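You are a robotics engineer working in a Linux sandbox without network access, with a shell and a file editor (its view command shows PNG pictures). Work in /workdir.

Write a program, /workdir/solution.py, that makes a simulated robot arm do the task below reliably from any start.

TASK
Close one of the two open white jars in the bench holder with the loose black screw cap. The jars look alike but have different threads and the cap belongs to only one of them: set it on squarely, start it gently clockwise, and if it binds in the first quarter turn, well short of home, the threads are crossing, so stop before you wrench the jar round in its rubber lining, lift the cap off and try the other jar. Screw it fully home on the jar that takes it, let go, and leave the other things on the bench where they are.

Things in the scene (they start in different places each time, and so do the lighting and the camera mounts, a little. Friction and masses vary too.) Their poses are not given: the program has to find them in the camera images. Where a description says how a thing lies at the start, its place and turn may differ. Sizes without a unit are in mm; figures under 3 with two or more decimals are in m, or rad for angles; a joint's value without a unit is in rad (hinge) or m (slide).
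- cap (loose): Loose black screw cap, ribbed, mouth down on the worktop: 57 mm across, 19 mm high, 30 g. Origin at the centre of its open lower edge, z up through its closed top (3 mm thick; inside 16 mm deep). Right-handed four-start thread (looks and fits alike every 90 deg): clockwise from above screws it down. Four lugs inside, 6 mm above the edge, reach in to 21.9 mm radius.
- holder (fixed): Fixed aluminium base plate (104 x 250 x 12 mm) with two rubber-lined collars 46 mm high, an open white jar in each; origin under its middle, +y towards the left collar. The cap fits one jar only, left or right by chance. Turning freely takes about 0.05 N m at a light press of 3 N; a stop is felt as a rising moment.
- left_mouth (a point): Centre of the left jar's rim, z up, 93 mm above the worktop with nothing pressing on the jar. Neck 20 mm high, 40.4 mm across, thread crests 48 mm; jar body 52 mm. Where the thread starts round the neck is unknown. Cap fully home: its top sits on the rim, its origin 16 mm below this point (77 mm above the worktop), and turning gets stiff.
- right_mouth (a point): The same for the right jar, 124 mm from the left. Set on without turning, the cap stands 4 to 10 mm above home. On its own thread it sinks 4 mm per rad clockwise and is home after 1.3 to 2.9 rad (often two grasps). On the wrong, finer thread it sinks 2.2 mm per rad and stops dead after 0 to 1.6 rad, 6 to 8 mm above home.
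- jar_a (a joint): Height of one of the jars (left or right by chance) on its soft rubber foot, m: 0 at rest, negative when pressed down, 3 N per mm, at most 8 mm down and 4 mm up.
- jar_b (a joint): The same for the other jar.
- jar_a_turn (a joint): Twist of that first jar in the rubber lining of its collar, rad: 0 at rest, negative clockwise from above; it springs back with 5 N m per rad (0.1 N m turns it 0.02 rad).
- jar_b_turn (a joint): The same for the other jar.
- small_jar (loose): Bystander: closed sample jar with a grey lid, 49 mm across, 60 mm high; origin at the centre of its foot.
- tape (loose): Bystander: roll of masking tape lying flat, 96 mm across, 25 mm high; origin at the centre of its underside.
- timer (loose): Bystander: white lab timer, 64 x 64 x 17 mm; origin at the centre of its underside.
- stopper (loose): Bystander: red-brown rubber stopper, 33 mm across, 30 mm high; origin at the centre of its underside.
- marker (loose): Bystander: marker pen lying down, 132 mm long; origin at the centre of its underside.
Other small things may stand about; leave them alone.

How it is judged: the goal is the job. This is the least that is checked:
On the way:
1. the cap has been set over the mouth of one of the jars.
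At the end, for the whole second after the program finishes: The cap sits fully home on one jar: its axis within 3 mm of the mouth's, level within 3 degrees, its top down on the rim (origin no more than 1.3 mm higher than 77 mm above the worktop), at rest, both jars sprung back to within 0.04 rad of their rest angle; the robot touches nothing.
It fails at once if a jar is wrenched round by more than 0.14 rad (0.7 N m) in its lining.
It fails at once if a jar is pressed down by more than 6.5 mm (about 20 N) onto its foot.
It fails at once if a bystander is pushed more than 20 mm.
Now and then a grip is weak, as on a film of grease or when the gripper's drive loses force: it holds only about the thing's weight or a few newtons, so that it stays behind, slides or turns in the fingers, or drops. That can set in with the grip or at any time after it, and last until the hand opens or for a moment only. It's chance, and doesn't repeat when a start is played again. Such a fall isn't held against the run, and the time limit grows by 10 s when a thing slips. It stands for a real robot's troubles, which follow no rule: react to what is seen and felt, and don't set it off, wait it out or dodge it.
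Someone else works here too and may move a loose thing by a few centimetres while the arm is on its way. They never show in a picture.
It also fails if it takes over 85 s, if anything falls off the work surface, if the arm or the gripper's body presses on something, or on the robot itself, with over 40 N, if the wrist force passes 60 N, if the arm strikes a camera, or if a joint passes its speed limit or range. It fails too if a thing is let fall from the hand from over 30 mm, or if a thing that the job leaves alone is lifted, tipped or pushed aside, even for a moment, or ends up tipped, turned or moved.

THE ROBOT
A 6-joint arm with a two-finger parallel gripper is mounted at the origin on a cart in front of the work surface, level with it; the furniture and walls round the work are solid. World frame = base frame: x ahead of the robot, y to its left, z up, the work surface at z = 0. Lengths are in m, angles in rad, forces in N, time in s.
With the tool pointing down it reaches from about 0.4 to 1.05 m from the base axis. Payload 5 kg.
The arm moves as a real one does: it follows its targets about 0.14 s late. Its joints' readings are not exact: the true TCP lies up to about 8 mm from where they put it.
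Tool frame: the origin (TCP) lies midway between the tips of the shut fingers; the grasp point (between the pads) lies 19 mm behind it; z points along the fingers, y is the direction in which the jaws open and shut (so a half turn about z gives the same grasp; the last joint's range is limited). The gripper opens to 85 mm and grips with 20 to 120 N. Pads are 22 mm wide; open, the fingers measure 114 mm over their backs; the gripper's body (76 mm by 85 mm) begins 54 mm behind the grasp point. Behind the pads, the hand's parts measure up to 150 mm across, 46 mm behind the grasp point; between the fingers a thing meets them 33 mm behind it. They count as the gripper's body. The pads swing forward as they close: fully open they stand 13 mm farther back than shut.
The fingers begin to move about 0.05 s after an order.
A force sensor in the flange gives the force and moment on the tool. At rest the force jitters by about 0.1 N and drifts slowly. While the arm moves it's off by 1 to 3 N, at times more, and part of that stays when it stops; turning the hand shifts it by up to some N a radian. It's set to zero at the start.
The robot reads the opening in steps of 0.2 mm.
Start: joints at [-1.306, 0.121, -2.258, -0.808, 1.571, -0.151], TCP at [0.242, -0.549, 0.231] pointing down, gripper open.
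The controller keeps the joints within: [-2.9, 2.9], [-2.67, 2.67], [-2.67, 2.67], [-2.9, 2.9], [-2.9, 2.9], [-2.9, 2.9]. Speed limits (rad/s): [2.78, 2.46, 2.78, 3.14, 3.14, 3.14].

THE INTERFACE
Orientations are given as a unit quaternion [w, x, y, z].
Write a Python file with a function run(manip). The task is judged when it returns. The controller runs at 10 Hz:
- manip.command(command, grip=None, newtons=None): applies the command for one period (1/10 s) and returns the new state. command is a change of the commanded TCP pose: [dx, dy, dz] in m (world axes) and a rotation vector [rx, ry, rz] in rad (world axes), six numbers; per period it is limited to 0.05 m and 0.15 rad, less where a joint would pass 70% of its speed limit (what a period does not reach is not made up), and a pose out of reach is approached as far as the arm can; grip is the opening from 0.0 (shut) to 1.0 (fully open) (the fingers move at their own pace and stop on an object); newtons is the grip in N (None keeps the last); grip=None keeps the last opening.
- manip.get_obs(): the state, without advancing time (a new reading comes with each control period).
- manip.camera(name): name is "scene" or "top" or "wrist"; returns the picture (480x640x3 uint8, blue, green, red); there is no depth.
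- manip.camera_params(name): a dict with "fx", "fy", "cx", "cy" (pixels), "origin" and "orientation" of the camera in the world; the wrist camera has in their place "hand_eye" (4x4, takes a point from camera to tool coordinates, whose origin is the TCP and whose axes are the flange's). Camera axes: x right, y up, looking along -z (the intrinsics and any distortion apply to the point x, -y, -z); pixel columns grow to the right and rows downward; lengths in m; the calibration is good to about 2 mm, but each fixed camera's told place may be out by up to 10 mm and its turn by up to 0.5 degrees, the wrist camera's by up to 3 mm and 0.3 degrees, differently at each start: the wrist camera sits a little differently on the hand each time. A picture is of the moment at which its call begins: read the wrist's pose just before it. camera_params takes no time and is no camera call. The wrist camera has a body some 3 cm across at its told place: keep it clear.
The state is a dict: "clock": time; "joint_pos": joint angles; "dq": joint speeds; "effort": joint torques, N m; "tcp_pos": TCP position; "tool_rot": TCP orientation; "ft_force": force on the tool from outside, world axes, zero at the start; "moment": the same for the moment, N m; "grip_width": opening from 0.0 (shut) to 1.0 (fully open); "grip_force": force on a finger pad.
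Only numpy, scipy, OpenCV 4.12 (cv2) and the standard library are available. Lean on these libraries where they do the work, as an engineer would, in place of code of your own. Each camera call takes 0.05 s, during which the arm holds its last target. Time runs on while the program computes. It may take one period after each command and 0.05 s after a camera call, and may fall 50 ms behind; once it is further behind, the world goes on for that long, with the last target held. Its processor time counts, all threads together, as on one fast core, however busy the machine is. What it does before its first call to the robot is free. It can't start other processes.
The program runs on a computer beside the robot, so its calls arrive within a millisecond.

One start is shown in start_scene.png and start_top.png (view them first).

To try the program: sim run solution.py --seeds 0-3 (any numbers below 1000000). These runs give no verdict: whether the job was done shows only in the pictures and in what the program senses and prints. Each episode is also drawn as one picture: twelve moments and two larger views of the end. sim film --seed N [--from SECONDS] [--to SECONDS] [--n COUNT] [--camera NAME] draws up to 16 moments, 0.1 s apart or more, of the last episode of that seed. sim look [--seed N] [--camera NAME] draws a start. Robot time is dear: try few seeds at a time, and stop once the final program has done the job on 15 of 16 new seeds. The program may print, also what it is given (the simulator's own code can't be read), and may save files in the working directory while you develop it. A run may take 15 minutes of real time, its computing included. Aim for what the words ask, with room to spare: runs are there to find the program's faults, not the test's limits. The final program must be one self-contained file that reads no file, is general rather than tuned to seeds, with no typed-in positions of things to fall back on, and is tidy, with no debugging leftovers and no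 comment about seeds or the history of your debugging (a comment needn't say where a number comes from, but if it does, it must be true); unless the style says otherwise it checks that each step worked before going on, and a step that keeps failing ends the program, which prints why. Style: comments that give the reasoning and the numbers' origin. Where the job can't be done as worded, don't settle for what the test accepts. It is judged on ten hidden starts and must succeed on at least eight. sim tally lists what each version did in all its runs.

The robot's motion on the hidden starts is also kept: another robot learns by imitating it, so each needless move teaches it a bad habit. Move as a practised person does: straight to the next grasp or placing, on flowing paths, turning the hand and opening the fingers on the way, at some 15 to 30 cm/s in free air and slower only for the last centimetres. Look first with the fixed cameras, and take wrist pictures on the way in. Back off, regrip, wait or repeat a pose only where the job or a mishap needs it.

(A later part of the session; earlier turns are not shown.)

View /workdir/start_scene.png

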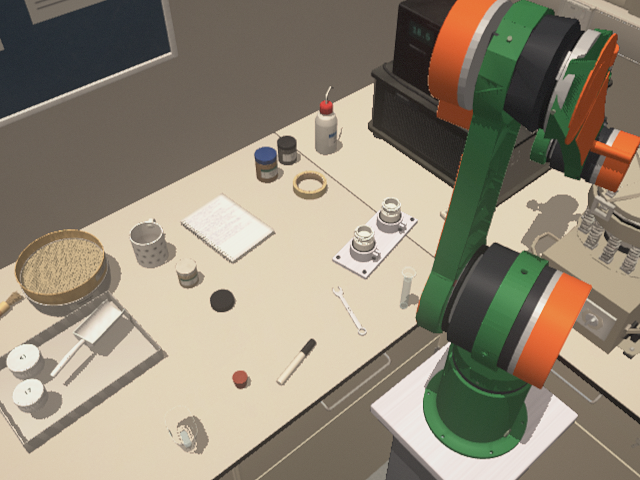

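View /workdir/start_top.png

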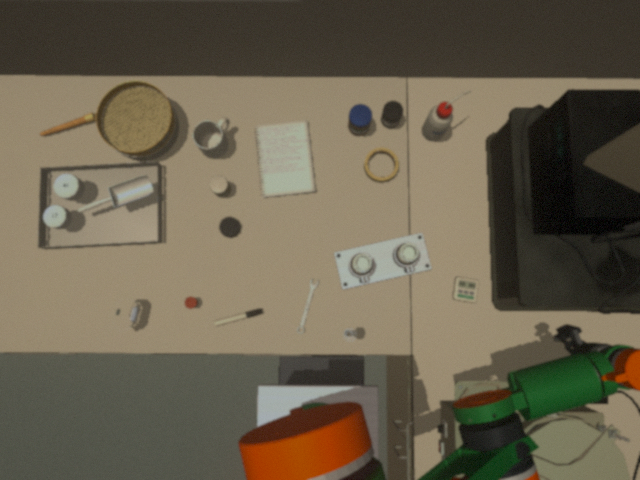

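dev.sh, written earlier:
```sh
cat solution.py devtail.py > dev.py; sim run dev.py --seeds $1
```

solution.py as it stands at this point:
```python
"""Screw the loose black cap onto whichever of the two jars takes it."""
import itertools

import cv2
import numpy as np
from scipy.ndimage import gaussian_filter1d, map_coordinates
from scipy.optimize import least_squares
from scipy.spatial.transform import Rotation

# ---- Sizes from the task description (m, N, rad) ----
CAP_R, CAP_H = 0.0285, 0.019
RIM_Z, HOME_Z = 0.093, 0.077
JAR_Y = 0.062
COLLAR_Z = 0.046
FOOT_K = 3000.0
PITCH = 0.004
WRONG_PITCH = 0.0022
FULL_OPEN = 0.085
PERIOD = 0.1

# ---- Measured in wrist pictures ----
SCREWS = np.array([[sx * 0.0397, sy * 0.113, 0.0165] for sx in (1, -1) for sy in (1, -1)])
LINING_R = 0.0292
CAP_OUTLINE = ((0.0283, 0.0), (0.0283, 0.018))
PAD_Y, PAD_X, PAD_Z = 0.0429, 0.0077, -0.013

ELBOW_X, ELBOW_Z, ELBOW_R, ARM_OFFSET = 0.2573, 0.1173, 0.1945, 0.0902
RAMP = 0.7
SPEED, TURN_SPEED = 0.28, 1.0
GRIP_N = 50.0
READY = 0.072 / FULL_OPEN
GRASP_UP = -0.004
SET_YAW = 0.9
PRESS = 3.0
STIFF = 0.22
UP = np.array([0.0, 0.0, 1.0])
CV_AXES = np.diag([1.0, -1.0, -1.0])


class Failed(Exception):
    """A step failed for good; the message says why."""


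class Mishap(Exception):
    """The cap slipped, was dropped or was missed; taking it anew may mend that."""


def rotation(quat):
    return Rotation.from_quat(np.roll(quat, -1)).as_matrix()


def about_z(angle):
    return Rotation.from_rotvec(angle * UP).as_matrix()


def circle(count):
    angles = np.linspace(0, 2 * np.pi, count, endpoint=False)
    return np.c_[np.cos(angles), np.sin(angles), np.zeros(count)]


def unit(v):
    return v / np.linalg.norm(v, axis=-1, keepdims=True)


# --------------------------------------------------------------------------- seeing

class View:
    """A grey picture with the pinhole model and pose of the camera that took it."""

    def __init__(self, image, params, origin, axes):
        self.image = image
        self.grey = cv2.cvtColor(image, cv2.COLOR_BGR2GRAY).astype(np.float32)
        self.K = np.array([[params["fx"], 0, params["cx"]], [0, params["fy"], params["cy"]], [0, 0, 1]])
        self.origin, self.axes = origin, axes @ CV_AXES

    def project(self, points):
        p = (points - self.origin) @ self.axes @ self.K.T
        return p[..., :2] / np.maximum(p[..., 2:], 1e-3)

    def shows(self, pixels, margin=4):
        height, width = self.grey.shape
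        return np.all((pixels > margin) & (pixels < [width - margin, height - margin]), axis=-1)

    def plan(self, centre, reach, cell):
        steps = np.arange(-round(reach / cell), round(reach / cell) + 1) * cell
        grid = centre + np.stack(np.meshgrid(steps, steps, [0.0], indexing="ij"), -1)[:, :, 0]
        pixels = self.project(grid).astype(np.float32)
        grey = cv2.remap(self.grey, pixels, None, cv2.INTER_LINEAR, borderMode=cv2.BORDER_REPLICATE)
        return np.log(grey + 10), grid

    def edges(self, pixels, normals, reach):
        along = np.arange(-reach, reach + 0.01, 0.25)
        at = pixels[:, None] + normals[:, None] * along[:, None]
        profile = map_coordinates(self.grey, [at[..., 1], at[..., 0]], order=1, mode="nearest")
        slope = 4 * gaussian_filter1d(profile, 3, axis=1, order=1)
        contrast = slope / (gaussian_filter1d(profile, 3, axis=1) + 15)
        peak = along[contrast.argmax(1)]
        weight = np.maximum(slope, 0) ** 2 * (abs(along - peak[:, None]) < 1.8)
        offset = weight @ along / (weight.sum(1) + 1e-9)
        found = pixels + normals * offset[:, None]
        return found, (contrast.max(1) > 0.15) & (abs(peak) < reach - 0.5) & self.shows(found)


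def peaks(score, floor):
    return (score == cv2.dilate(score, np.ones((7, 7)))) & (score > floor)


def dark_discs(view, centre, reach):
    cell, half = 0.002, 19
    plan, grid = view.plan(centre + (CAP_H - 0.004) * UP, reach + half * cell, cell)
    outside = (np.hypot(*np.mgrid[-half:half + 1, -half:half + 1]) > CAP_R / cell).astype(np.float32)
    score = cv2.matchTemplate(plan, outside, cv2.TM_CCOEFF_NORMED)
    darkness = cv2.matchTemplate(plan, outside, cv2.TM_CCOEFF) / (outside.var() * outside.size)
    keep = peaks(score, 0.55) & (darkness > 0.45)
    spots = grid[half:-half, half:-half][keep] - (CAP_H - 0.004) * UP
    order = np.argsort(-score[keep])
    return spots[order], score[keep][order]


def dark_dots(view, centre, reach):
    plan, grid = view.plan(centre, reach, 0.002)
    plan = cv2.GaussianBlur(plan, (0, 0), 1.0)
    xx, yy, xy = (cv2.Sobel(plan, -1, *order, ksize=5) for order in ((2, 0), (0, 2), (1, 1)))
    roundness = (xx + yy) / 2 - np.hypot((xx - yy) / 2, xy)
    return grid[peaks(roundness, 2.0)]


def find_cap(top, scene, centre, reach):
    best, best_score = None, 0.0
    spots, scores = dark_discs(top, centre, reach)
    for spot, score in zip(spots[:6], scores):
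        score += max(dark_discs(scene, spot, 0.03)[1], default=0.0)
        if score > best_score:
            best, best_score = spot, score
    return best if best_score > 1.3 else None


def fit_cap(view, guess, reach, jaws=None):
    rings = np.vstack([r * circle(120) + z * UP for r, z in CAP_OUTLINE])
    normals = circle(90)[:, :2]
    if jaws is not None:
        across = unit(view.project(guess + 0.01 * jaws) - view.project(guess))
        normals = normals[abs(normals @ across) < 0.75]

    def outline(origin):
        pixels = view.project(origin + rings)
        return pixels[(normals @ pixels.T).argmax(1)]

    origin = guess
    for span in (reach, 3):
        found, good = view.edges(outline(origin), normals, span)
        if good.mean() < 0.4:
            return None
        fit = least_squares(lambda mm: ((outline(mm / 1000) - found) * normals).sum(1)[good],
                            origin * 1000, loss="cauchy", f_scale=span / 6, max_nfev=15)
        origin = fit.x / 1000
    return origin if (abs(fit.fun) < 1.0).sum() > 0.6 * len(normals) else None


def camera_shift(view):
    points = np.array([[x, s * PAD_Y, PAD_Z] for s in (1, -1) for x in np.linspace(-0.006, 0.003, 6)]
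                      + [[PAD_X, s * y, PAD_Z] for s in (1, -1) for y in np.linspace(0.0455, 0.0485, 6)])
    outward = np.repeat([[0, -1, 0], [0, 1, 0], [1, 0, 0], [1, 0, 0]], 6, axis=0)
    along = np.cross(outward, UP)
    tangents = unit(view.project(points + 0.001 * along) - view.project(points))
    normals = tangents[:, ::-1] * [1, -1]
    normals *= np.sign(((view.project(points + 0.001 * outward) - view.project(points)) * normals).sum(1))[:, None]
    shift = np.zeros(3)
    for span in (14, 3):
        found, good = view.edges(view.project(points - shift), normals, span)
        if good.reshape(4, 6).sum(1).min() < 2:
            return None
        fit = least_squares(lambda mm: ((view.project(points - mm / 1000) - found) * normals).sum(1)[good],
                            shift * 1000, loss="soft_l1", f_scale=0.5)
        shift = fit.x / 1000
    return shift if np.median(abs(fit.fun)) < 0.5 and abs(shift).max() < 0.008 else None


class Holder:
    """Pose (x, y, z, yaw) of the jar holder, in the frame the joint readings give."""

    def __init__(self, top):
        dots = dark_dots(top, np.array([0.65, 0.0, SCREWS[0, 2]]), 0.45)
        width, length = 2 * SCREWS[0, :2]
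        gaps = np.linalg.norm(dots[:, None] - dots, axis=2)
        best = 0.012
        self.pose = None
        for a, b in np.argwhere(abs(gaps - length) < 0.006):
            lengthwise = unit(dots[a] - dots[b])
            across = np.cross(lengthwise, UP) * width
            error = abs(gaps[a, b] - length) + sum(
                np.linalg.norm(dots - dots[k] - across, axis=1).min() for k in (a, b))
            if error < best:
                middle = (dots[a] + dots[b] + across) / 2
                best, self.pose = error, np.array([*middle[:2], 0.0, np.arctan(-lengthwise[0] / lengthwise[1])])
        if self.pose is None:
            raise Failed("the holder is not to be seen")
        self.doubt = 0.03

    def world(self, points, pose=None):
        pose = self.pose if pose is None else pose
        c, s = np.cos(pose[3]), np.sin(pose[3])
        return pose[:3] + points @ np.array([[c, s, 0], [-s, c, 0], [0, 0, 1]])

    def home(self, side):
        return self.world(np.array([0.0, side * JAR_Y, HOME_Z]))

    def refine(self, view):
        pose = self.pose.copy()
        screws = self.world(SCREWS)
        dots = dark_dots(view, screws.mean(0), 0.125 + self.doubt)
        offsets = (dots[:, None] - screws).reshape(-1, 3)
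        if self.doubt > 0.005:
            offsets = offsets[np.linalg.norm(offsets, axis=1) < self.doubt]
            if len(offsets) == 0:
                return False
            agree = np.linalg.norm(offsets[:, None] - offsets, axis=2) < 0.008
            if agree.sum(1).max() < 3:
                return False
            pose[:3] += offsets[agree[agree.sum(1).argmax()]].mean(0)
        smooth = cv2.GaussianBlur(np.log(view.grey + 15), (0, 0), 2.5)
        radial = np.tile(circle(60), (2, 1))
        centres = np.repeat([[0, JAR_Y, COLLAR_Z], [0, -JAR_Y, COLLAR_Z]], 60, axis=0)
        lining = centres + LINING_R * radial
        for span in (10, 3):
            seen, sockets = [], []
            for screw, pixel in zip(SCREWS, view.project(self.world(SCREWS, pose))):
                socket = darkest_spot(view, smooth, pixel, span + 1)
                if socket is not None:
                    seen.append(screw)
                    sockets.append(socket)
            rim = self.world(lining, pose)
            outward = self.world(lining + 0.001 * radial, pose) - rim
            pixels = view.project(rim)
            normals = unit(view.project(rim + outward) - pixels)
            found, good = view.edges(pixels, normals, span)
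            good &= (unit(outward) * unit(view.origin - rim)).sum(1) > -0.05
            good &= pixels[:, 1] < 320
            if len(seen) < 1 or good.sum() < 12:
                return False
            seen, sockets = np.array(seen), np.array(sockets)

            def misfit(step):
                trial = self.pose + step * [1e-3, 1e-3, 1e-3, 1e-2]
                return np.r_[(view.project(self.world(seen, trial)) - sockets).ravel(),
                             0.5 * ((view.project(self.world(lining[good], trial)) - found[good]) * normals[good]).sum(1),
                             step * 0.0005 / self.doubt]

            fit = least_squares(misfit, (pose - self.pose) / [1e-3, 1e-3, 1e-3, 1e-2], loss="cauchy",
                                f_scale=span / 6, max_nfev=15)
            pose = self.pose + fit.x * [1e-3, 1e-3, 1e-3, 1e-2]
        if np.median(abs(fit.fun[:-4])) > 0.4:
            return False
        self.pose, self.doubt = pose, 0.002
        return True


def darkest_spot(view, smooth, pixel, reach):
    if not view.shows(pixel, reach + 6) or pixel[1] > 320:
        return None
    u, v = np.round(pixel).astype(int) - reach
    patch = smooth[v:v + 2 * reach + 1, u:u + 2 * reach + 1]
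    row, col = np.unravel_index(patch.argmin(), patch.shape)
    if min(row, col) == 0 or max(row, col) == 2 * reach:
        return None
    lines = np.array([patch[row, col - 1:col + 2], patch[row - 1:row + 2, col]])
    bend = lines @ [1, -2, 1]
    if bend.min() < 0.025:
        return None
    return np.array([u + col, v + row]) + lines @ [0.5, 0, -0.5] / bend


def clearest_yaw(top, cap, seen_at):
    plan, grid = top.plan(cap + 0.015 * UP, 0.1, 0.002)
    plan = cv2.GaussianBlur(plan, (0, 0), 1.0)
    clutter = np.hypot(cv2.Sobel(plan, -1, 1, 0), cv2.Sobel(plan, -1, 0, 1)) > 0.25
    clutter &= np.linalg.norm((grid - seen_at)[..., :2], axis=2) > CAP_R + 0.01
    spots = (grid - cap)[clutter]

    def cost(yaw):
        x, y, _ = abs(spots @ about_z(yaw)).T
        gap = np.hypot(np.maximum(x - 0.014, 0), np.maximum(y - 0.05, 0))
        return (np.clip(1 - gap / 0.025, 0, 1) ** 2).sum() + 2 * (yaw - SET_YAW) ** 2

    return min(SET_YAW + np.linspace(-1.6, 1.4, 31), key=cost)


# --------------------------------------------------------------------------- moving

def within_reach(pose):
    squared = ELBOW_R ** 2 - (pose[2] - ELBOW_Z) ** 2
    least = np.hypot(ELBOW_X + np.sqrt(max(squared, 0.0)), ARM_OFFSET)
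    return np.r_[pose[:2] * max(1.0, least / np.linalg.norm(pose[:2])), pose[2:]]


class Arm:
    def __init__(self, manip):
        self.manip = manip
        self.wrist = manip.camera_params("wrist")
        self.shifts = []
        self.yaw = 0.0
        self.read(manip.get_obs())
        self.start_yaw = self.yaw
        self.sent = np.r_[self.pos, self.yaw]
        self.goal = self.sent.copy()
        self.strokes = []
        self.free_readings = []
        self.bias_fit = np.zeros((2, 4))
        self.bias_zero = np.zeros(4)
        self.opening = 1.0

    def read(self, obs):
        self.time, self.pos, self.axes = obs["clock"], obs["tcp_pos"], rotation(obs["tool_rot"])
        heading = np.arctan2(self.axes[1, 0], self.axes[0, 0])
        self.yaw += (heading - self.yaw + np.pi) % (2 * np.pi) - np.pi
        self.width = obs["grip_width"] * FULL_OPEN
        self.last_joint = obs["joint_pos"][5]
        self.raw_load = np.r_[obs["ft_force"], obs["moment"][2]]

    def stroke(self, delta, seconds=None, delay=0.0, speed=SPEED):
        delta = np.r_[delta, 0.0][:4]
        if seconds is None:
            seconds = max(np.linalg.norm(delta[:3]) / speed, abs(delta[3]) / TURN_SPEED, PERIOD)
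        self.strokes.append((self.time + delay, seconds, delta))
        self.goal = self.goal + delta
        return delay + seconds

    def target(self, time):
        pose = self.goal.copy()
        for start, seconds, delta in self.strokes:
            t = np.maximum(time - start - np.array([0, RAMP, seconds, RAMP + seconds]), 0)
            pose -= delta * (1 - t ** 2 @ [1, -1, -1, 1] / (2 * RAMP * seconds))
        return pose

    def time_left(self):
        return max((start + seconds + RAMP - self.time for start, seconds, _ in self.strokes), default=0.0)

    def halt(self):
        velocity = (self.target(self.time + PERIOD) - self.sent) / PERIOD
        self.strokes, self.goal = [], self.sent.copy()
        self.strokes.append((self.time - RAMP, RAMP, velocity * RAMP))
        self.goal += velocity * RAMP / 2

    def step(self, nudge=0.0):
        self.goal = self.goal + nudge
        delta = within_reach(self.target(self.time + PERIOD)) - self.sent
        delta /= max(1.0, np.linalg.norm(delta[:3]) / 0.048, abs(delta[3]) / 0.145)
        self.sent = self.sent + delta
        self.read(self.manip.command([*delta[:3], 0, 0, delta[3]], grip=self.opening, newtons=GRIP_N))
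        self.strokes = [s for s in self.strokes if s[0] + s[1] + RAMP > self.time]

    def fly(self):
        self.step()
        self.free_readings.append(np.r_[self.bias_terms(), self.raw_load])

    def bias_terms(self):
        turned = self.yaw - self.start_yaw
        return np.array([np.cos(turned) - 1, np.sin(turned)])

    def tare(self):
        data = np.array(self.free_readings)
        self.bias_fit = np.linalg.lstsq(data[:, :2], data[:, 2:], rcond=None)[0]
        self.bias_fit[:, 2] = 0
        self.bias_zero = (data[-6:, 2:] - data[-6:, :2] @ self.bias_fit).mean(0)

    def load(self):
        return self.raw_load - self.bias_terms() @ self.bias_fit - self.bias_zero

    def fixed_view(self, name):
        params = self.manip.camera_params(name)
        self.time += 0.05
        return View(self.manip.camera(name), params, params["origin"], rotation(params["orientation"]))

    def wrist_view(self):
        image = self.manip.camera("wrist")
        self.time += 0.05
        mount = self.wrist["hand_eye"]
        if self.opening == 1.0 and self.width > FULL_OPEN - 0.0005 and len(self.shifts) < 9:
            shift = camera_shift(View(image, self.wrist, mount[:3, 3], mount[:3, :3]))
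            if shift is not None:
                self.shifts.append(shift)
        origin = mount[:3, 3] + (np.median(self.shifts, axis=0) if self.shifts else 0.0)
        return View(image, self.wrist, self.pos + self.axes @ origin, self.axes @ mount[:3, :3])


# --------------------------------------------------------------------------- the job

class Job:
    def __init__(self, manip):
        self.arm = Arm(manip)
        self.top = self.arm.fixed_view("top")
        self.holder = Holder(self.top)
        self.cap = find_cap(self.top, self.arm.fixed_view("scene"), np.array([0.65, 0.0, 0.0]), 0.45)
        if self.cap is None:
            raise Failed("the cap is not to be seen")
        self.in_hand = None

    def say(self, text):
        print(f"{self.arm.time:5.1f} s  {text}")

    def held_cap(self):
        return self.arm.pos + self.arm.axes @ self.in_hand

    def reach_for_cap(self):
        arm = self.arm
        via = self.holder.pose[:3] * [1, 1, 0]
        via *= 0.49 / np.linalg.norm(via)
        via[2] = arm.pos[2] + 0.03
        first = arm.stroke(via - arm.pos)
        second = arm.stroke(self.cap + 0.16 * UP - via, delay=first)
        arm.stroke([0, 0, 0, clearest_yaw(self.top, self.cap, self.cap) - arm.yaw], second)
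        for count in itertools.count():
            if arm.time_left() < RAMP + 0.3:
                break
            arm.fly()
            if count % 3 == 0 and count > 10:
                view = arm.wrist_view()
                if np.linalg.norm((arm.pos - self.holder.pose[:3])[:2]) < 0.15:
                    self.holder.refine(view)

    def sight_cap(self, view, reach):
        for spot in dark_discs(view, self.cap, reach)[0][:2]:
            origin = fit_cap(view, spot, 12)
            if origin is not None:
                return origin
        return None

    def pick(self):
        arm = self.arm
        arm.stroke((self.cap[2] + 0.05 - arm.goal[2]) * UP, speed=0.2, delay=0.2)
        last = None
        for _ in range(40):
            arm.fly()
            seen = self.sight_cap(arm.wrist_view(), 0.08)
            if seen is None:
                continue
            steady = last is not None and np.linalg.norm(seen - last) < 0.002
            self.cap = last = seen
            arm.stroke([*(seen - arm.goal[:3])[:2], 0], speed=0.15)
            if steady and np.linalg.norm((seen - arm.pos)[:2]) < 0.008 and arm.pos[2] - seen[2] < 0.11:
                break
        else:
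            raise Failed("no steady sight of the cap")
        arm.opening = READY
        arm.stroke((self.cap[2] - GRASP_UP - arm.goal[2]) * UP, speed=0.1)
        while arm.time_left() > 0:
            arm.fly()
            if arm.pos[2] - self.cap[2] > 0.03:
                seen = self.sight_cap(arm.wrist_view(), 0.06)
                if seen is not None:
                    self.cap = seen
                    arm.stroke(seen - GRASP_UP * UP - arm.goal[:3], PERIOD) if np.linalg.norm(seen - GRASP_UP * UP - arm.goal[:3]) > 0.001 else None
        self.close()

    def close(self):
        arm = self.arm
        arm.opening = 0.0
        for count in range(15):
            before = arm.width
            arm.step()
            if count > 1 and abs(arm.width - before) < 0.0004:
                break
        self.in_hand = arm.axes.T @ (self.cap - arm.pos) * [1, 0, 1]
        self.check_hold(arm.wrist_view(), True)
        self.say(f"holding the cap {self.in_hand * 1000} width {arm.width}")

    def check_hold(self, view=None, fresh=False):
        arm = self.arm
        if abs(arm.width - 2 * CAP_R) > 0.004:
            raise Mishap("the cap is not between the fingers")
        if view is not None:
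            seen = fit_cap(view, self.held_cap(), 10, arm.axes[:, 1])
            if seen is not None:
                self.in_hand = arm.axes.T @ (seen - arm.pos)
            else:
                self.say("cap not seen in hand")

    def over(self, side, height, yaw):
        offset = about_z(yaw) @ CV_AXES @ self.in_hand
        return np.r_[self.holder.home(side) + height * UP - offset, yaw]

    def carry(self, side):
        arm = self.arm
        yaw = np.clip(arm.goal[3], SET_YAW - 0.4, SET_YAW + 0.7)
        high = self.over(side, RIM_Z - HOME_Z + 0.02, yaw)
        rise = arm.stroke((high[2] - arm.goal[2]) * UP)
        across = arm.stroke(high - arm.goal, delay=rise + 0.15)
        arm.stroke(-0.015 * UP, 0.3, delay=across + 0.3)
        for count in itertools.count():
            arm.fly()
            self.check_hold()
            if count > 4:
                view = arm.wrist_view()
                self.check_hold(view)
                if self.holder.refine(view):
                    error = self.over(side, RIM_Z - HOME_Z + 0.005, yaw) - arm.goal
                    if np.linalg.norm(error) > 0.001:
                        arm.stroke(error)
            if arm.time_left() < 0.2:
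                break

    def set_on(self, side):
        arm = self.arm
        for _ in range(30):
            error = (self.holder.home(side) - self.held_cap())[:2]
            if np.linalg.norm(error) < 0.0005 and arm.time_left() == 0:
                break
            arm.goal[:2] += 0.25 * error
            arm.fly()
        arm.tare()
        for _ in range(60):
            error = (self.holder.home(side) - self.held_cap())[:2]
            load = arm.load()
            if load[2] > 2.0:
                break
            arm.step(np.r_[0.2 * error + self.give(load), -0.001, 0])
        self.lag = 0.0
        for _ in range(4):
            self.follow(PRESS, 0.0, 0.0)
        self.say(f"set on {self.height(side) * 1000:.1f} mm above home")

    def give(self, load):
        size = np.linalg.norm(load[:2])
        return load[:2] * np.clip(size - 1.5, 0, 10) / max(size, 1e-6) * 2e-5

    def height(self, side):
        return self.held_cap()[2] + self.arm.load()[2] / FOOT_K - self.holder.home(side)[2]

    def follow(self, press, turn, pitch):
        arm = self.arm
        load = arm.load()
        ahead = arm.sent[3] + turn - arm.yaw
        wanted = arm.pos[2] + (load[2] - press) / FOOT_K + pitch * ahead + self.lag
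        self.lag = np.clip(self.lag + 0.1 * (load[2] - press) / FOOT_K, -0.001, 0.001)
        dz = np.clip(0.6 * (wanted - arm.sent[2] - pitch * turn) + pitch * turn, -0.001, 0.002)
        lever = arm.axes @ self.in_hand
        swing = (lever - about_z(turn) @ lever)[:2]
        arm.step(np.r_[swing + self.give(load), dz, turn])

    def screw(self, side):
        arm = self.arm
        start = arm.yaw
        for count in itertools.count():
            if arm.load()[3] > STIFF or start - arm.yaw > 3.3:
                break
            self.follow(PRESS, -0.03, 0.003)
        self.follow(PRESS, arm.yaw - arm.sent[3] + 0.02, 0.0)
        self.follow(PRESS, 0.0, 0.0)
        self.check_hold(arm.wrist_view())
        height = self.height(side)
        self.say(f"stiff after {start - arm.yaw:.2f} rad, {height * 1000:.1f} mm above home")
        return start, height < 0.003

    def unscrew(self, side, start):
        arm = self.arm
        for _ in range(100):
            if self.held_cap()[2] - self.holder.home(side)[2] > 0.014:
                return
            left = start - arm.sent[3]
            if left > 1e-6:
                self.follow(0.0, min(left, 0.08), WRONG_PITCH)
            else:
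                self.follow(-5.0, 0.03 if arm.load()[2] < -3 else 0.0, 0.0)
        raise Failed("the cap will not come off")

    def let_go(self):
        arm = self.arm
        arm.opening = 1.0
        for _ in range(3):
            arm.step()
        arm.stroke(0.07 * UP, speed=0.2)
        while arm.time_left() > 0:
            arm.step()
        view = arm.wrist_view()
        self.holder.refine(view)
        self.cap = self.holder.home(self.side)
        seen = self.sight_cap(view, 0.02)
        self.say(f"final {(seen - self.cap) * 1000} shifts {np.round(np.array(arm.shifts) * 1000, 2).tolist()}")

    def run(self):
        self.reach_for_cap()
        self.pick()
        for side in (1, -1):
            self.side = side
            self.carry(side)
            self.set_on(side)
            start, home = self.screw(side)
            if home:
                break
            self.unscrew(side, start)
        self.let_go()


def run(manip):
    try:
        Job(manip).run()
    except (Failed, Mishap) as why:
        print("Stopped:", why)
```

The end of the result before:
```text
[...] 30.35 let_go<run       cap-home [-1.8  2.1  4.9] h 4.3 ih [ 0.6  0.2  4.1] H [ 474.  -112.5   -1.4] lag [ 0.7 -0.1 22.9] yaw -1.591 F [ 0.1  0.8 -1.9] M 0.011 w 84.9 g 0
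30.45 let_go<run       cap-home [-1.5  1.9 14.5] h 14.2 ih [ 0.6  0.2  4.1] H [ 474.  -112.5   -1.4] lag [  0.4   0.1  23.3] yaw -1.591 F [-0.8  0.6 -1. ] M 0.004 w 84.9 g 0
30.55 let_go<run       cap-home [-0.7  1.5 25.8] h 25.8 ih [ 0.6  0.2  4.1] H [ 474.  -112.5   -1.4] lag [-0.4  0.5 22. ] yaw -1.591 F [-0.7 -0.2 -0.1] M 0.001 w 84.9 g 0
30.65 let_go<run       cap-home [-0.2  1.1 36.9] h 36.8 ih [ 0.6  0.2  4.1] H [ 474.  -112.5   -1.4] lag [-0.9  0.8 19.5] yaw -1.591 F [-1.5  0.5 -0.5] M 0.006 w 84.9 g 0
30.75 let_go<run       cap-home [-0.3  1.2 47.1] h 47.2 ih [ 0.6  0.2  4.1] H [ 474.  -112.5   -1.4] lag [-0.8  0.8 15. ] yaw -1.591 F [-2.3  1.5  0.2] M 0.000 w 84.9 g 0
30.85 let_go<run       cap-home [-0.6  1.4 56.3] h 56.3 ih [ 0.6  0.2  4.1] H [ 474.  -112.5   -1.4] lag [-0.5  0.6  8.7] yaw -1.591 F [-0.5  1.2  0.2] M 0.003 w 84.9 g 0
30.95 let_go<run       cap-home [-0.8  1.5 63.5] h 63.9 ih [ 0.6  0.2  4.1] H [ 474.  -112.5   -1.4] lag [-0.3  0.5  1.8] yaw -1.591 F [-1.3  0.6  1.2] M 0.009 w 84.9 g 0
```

```bash
cd /workdir; python3 - <<'E'
s=open('solution.py').read()
s=s.replace("            self.follow(PRESS, -0.03, 0.003)\n","            self.follow(PRESS, -0.03, 0.003)\n            if count % 8 == 0:\n                arm.wrist_view()\n").replace("height < 0.003","height < 0.0005").replace("GRIP_N = 50.0","GRIP_N = 35.0")
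s=s.replace(" shifts {np.round(np.array(arm.shifts) * 1000, 2).tolist()}"," shift {np.median(arm.shifts, axis=0) * 1000} {np.std(arm.shifts, axis=0) * 1000}")
open('solution.py','w').write(s)
E
sh dev.sh 1-4
```

```text
seed 1: ran (34.15 s)
  peaks (forces smoothed over 0.04 s; joint_speed as a share of its limit): {'wrist_N': 14.78, 'joint_speed': 0.32}
  printed:
      6.1 s  holding the cap [0.35945739 0.11771576 4.76723269] width 0.05567002341920375
     11.1 s  set on 3.6 mm above home
     17.4 s  stiff after 1.67 rad, 1.3 mm above home
     25.5 s  set on -1.4 mm above home
     31.4 s  stiff after 1.55 rad, -5.8 mm above home
    Traceback (most recent call last):
      File "/workdir/dev.py", line 624, in run
        try: _run(r)
             ~~~~^^^
      File "/workdir/dev.py", line 598, in run
        Job(manip).run()
        ~~~~~~~~~~~~~~^^
      File "/workdir/dev.py", line 593, in run
        self.let_go()
        ~~~~~~~~~~~^^
      File "/workdir/dev.py", line 580, in let_go
        self.say(f"final {(seen - self.cap) * 1000} shift {np.median(arm.shifts, axis=0) * 1000} {np.std(arm.shifts, axis=0) * 1000}")
                           ~~~~~^~~~~~~~~~
    TypeError: unsupported operand type(s) for -: 'NoneType' and 'float'
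    
    rec/64965.pkl
seed 2: ran (8.2 s)
  peaks (forces smoothed over 0.04 s; joint_speed as a share of its limit): {'wrist_N': 12.38, 'joint_speed': 0.29}; upsets: ['cap was moved 19 mm at 3.7 s']
  printed:
      6.3 s  holding the cap [0.54294931 0.14072692 3.97295493] width 0.05567002341920375
    Stopped: the cap is not between the fingers
    rec/62750.pkl
seed 3: ran (24.8 s)
  peaks (forces smoothed over 0.04 s; joint_speed as a share of its limit): {'wrist_N': 14.52, 'joint_speed': 0.37}; upsets: ['cap was moved 25 mm at 2.8 s']
  printed:
      5.6 s  holding the cap [0.29684244 0.13931177 4.44271004] width 0.05567002341920375
     10.9 s  set on 4.9 mm above home
     12.7 s  stiff after 0.38 rad, 8.7 mm above home
     17.4 s  set on 13.0 mm above home
     20.7 s  stiff after 0.80 rad, 9.6 mm above home
     23.5 s  final [-0.33499438 -1.12235312  3.74448635] shift [-1.41331147  0.66187616  0.5975931 ] [0.25177029 0.01426833 0.02834546]
    rec/10599.pkl
seed 4: ran (34.9 s)
  peaks (forces smoothed over 0.04 s; joint_speed as a share of its limit): {'wrist_N': 17.13, 'joint_speed': 0.27}
  printed:
      6.3 s  holding the cap [0.36071903 0.02321815 4.78470593] width 0.05567002341920375
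     11.4 s  set on 6.6 mm above home
     15.6 s  stiff after 1.04 rad, 2.2 mm above home
     22.0 s  set on 6.9 mm above home
     32.1 s  stiff after 2.75 rad, -4.8 mm above home
    Traceback (most recent call last):
      File "/workdir/dev.py", line 624, in run
        try: _run(r)
             ~~~~^^^
      File "/workdir/dev.py", line 598, in run
        Job(manip).run()
        ~~~~~~~~~~~~~~^^
      File "/workdir/dev.py", line 593, in run
        self.let_go()
        ~~~~~~~~~~~^^
      File "/workdir/dev.py", line 580, in let_go
        self.say(f"final {(seen - self.cap) * 1000} shift {np.median(arm.shifts, axis=0) * 1000} {np.std(arm.shifts, axis=0) * 1000}")
                           ~~~~~^~~~~~~~~~
    TypeError: unsupported operand type(s) for -: 'NoneType' and 'float'
    
    rec/95069.pkl
seed 1 drawn, picture: /workdir/pics/film_15_1.png
seed 2 drawn, picture: /workdir/pics/film_15_2.png
seed 3 drawn, picture: /workdir/pics/film_15_3.png
seed 4 drawn, picture: /workdir/pics/film_15_4.png
4 run
```

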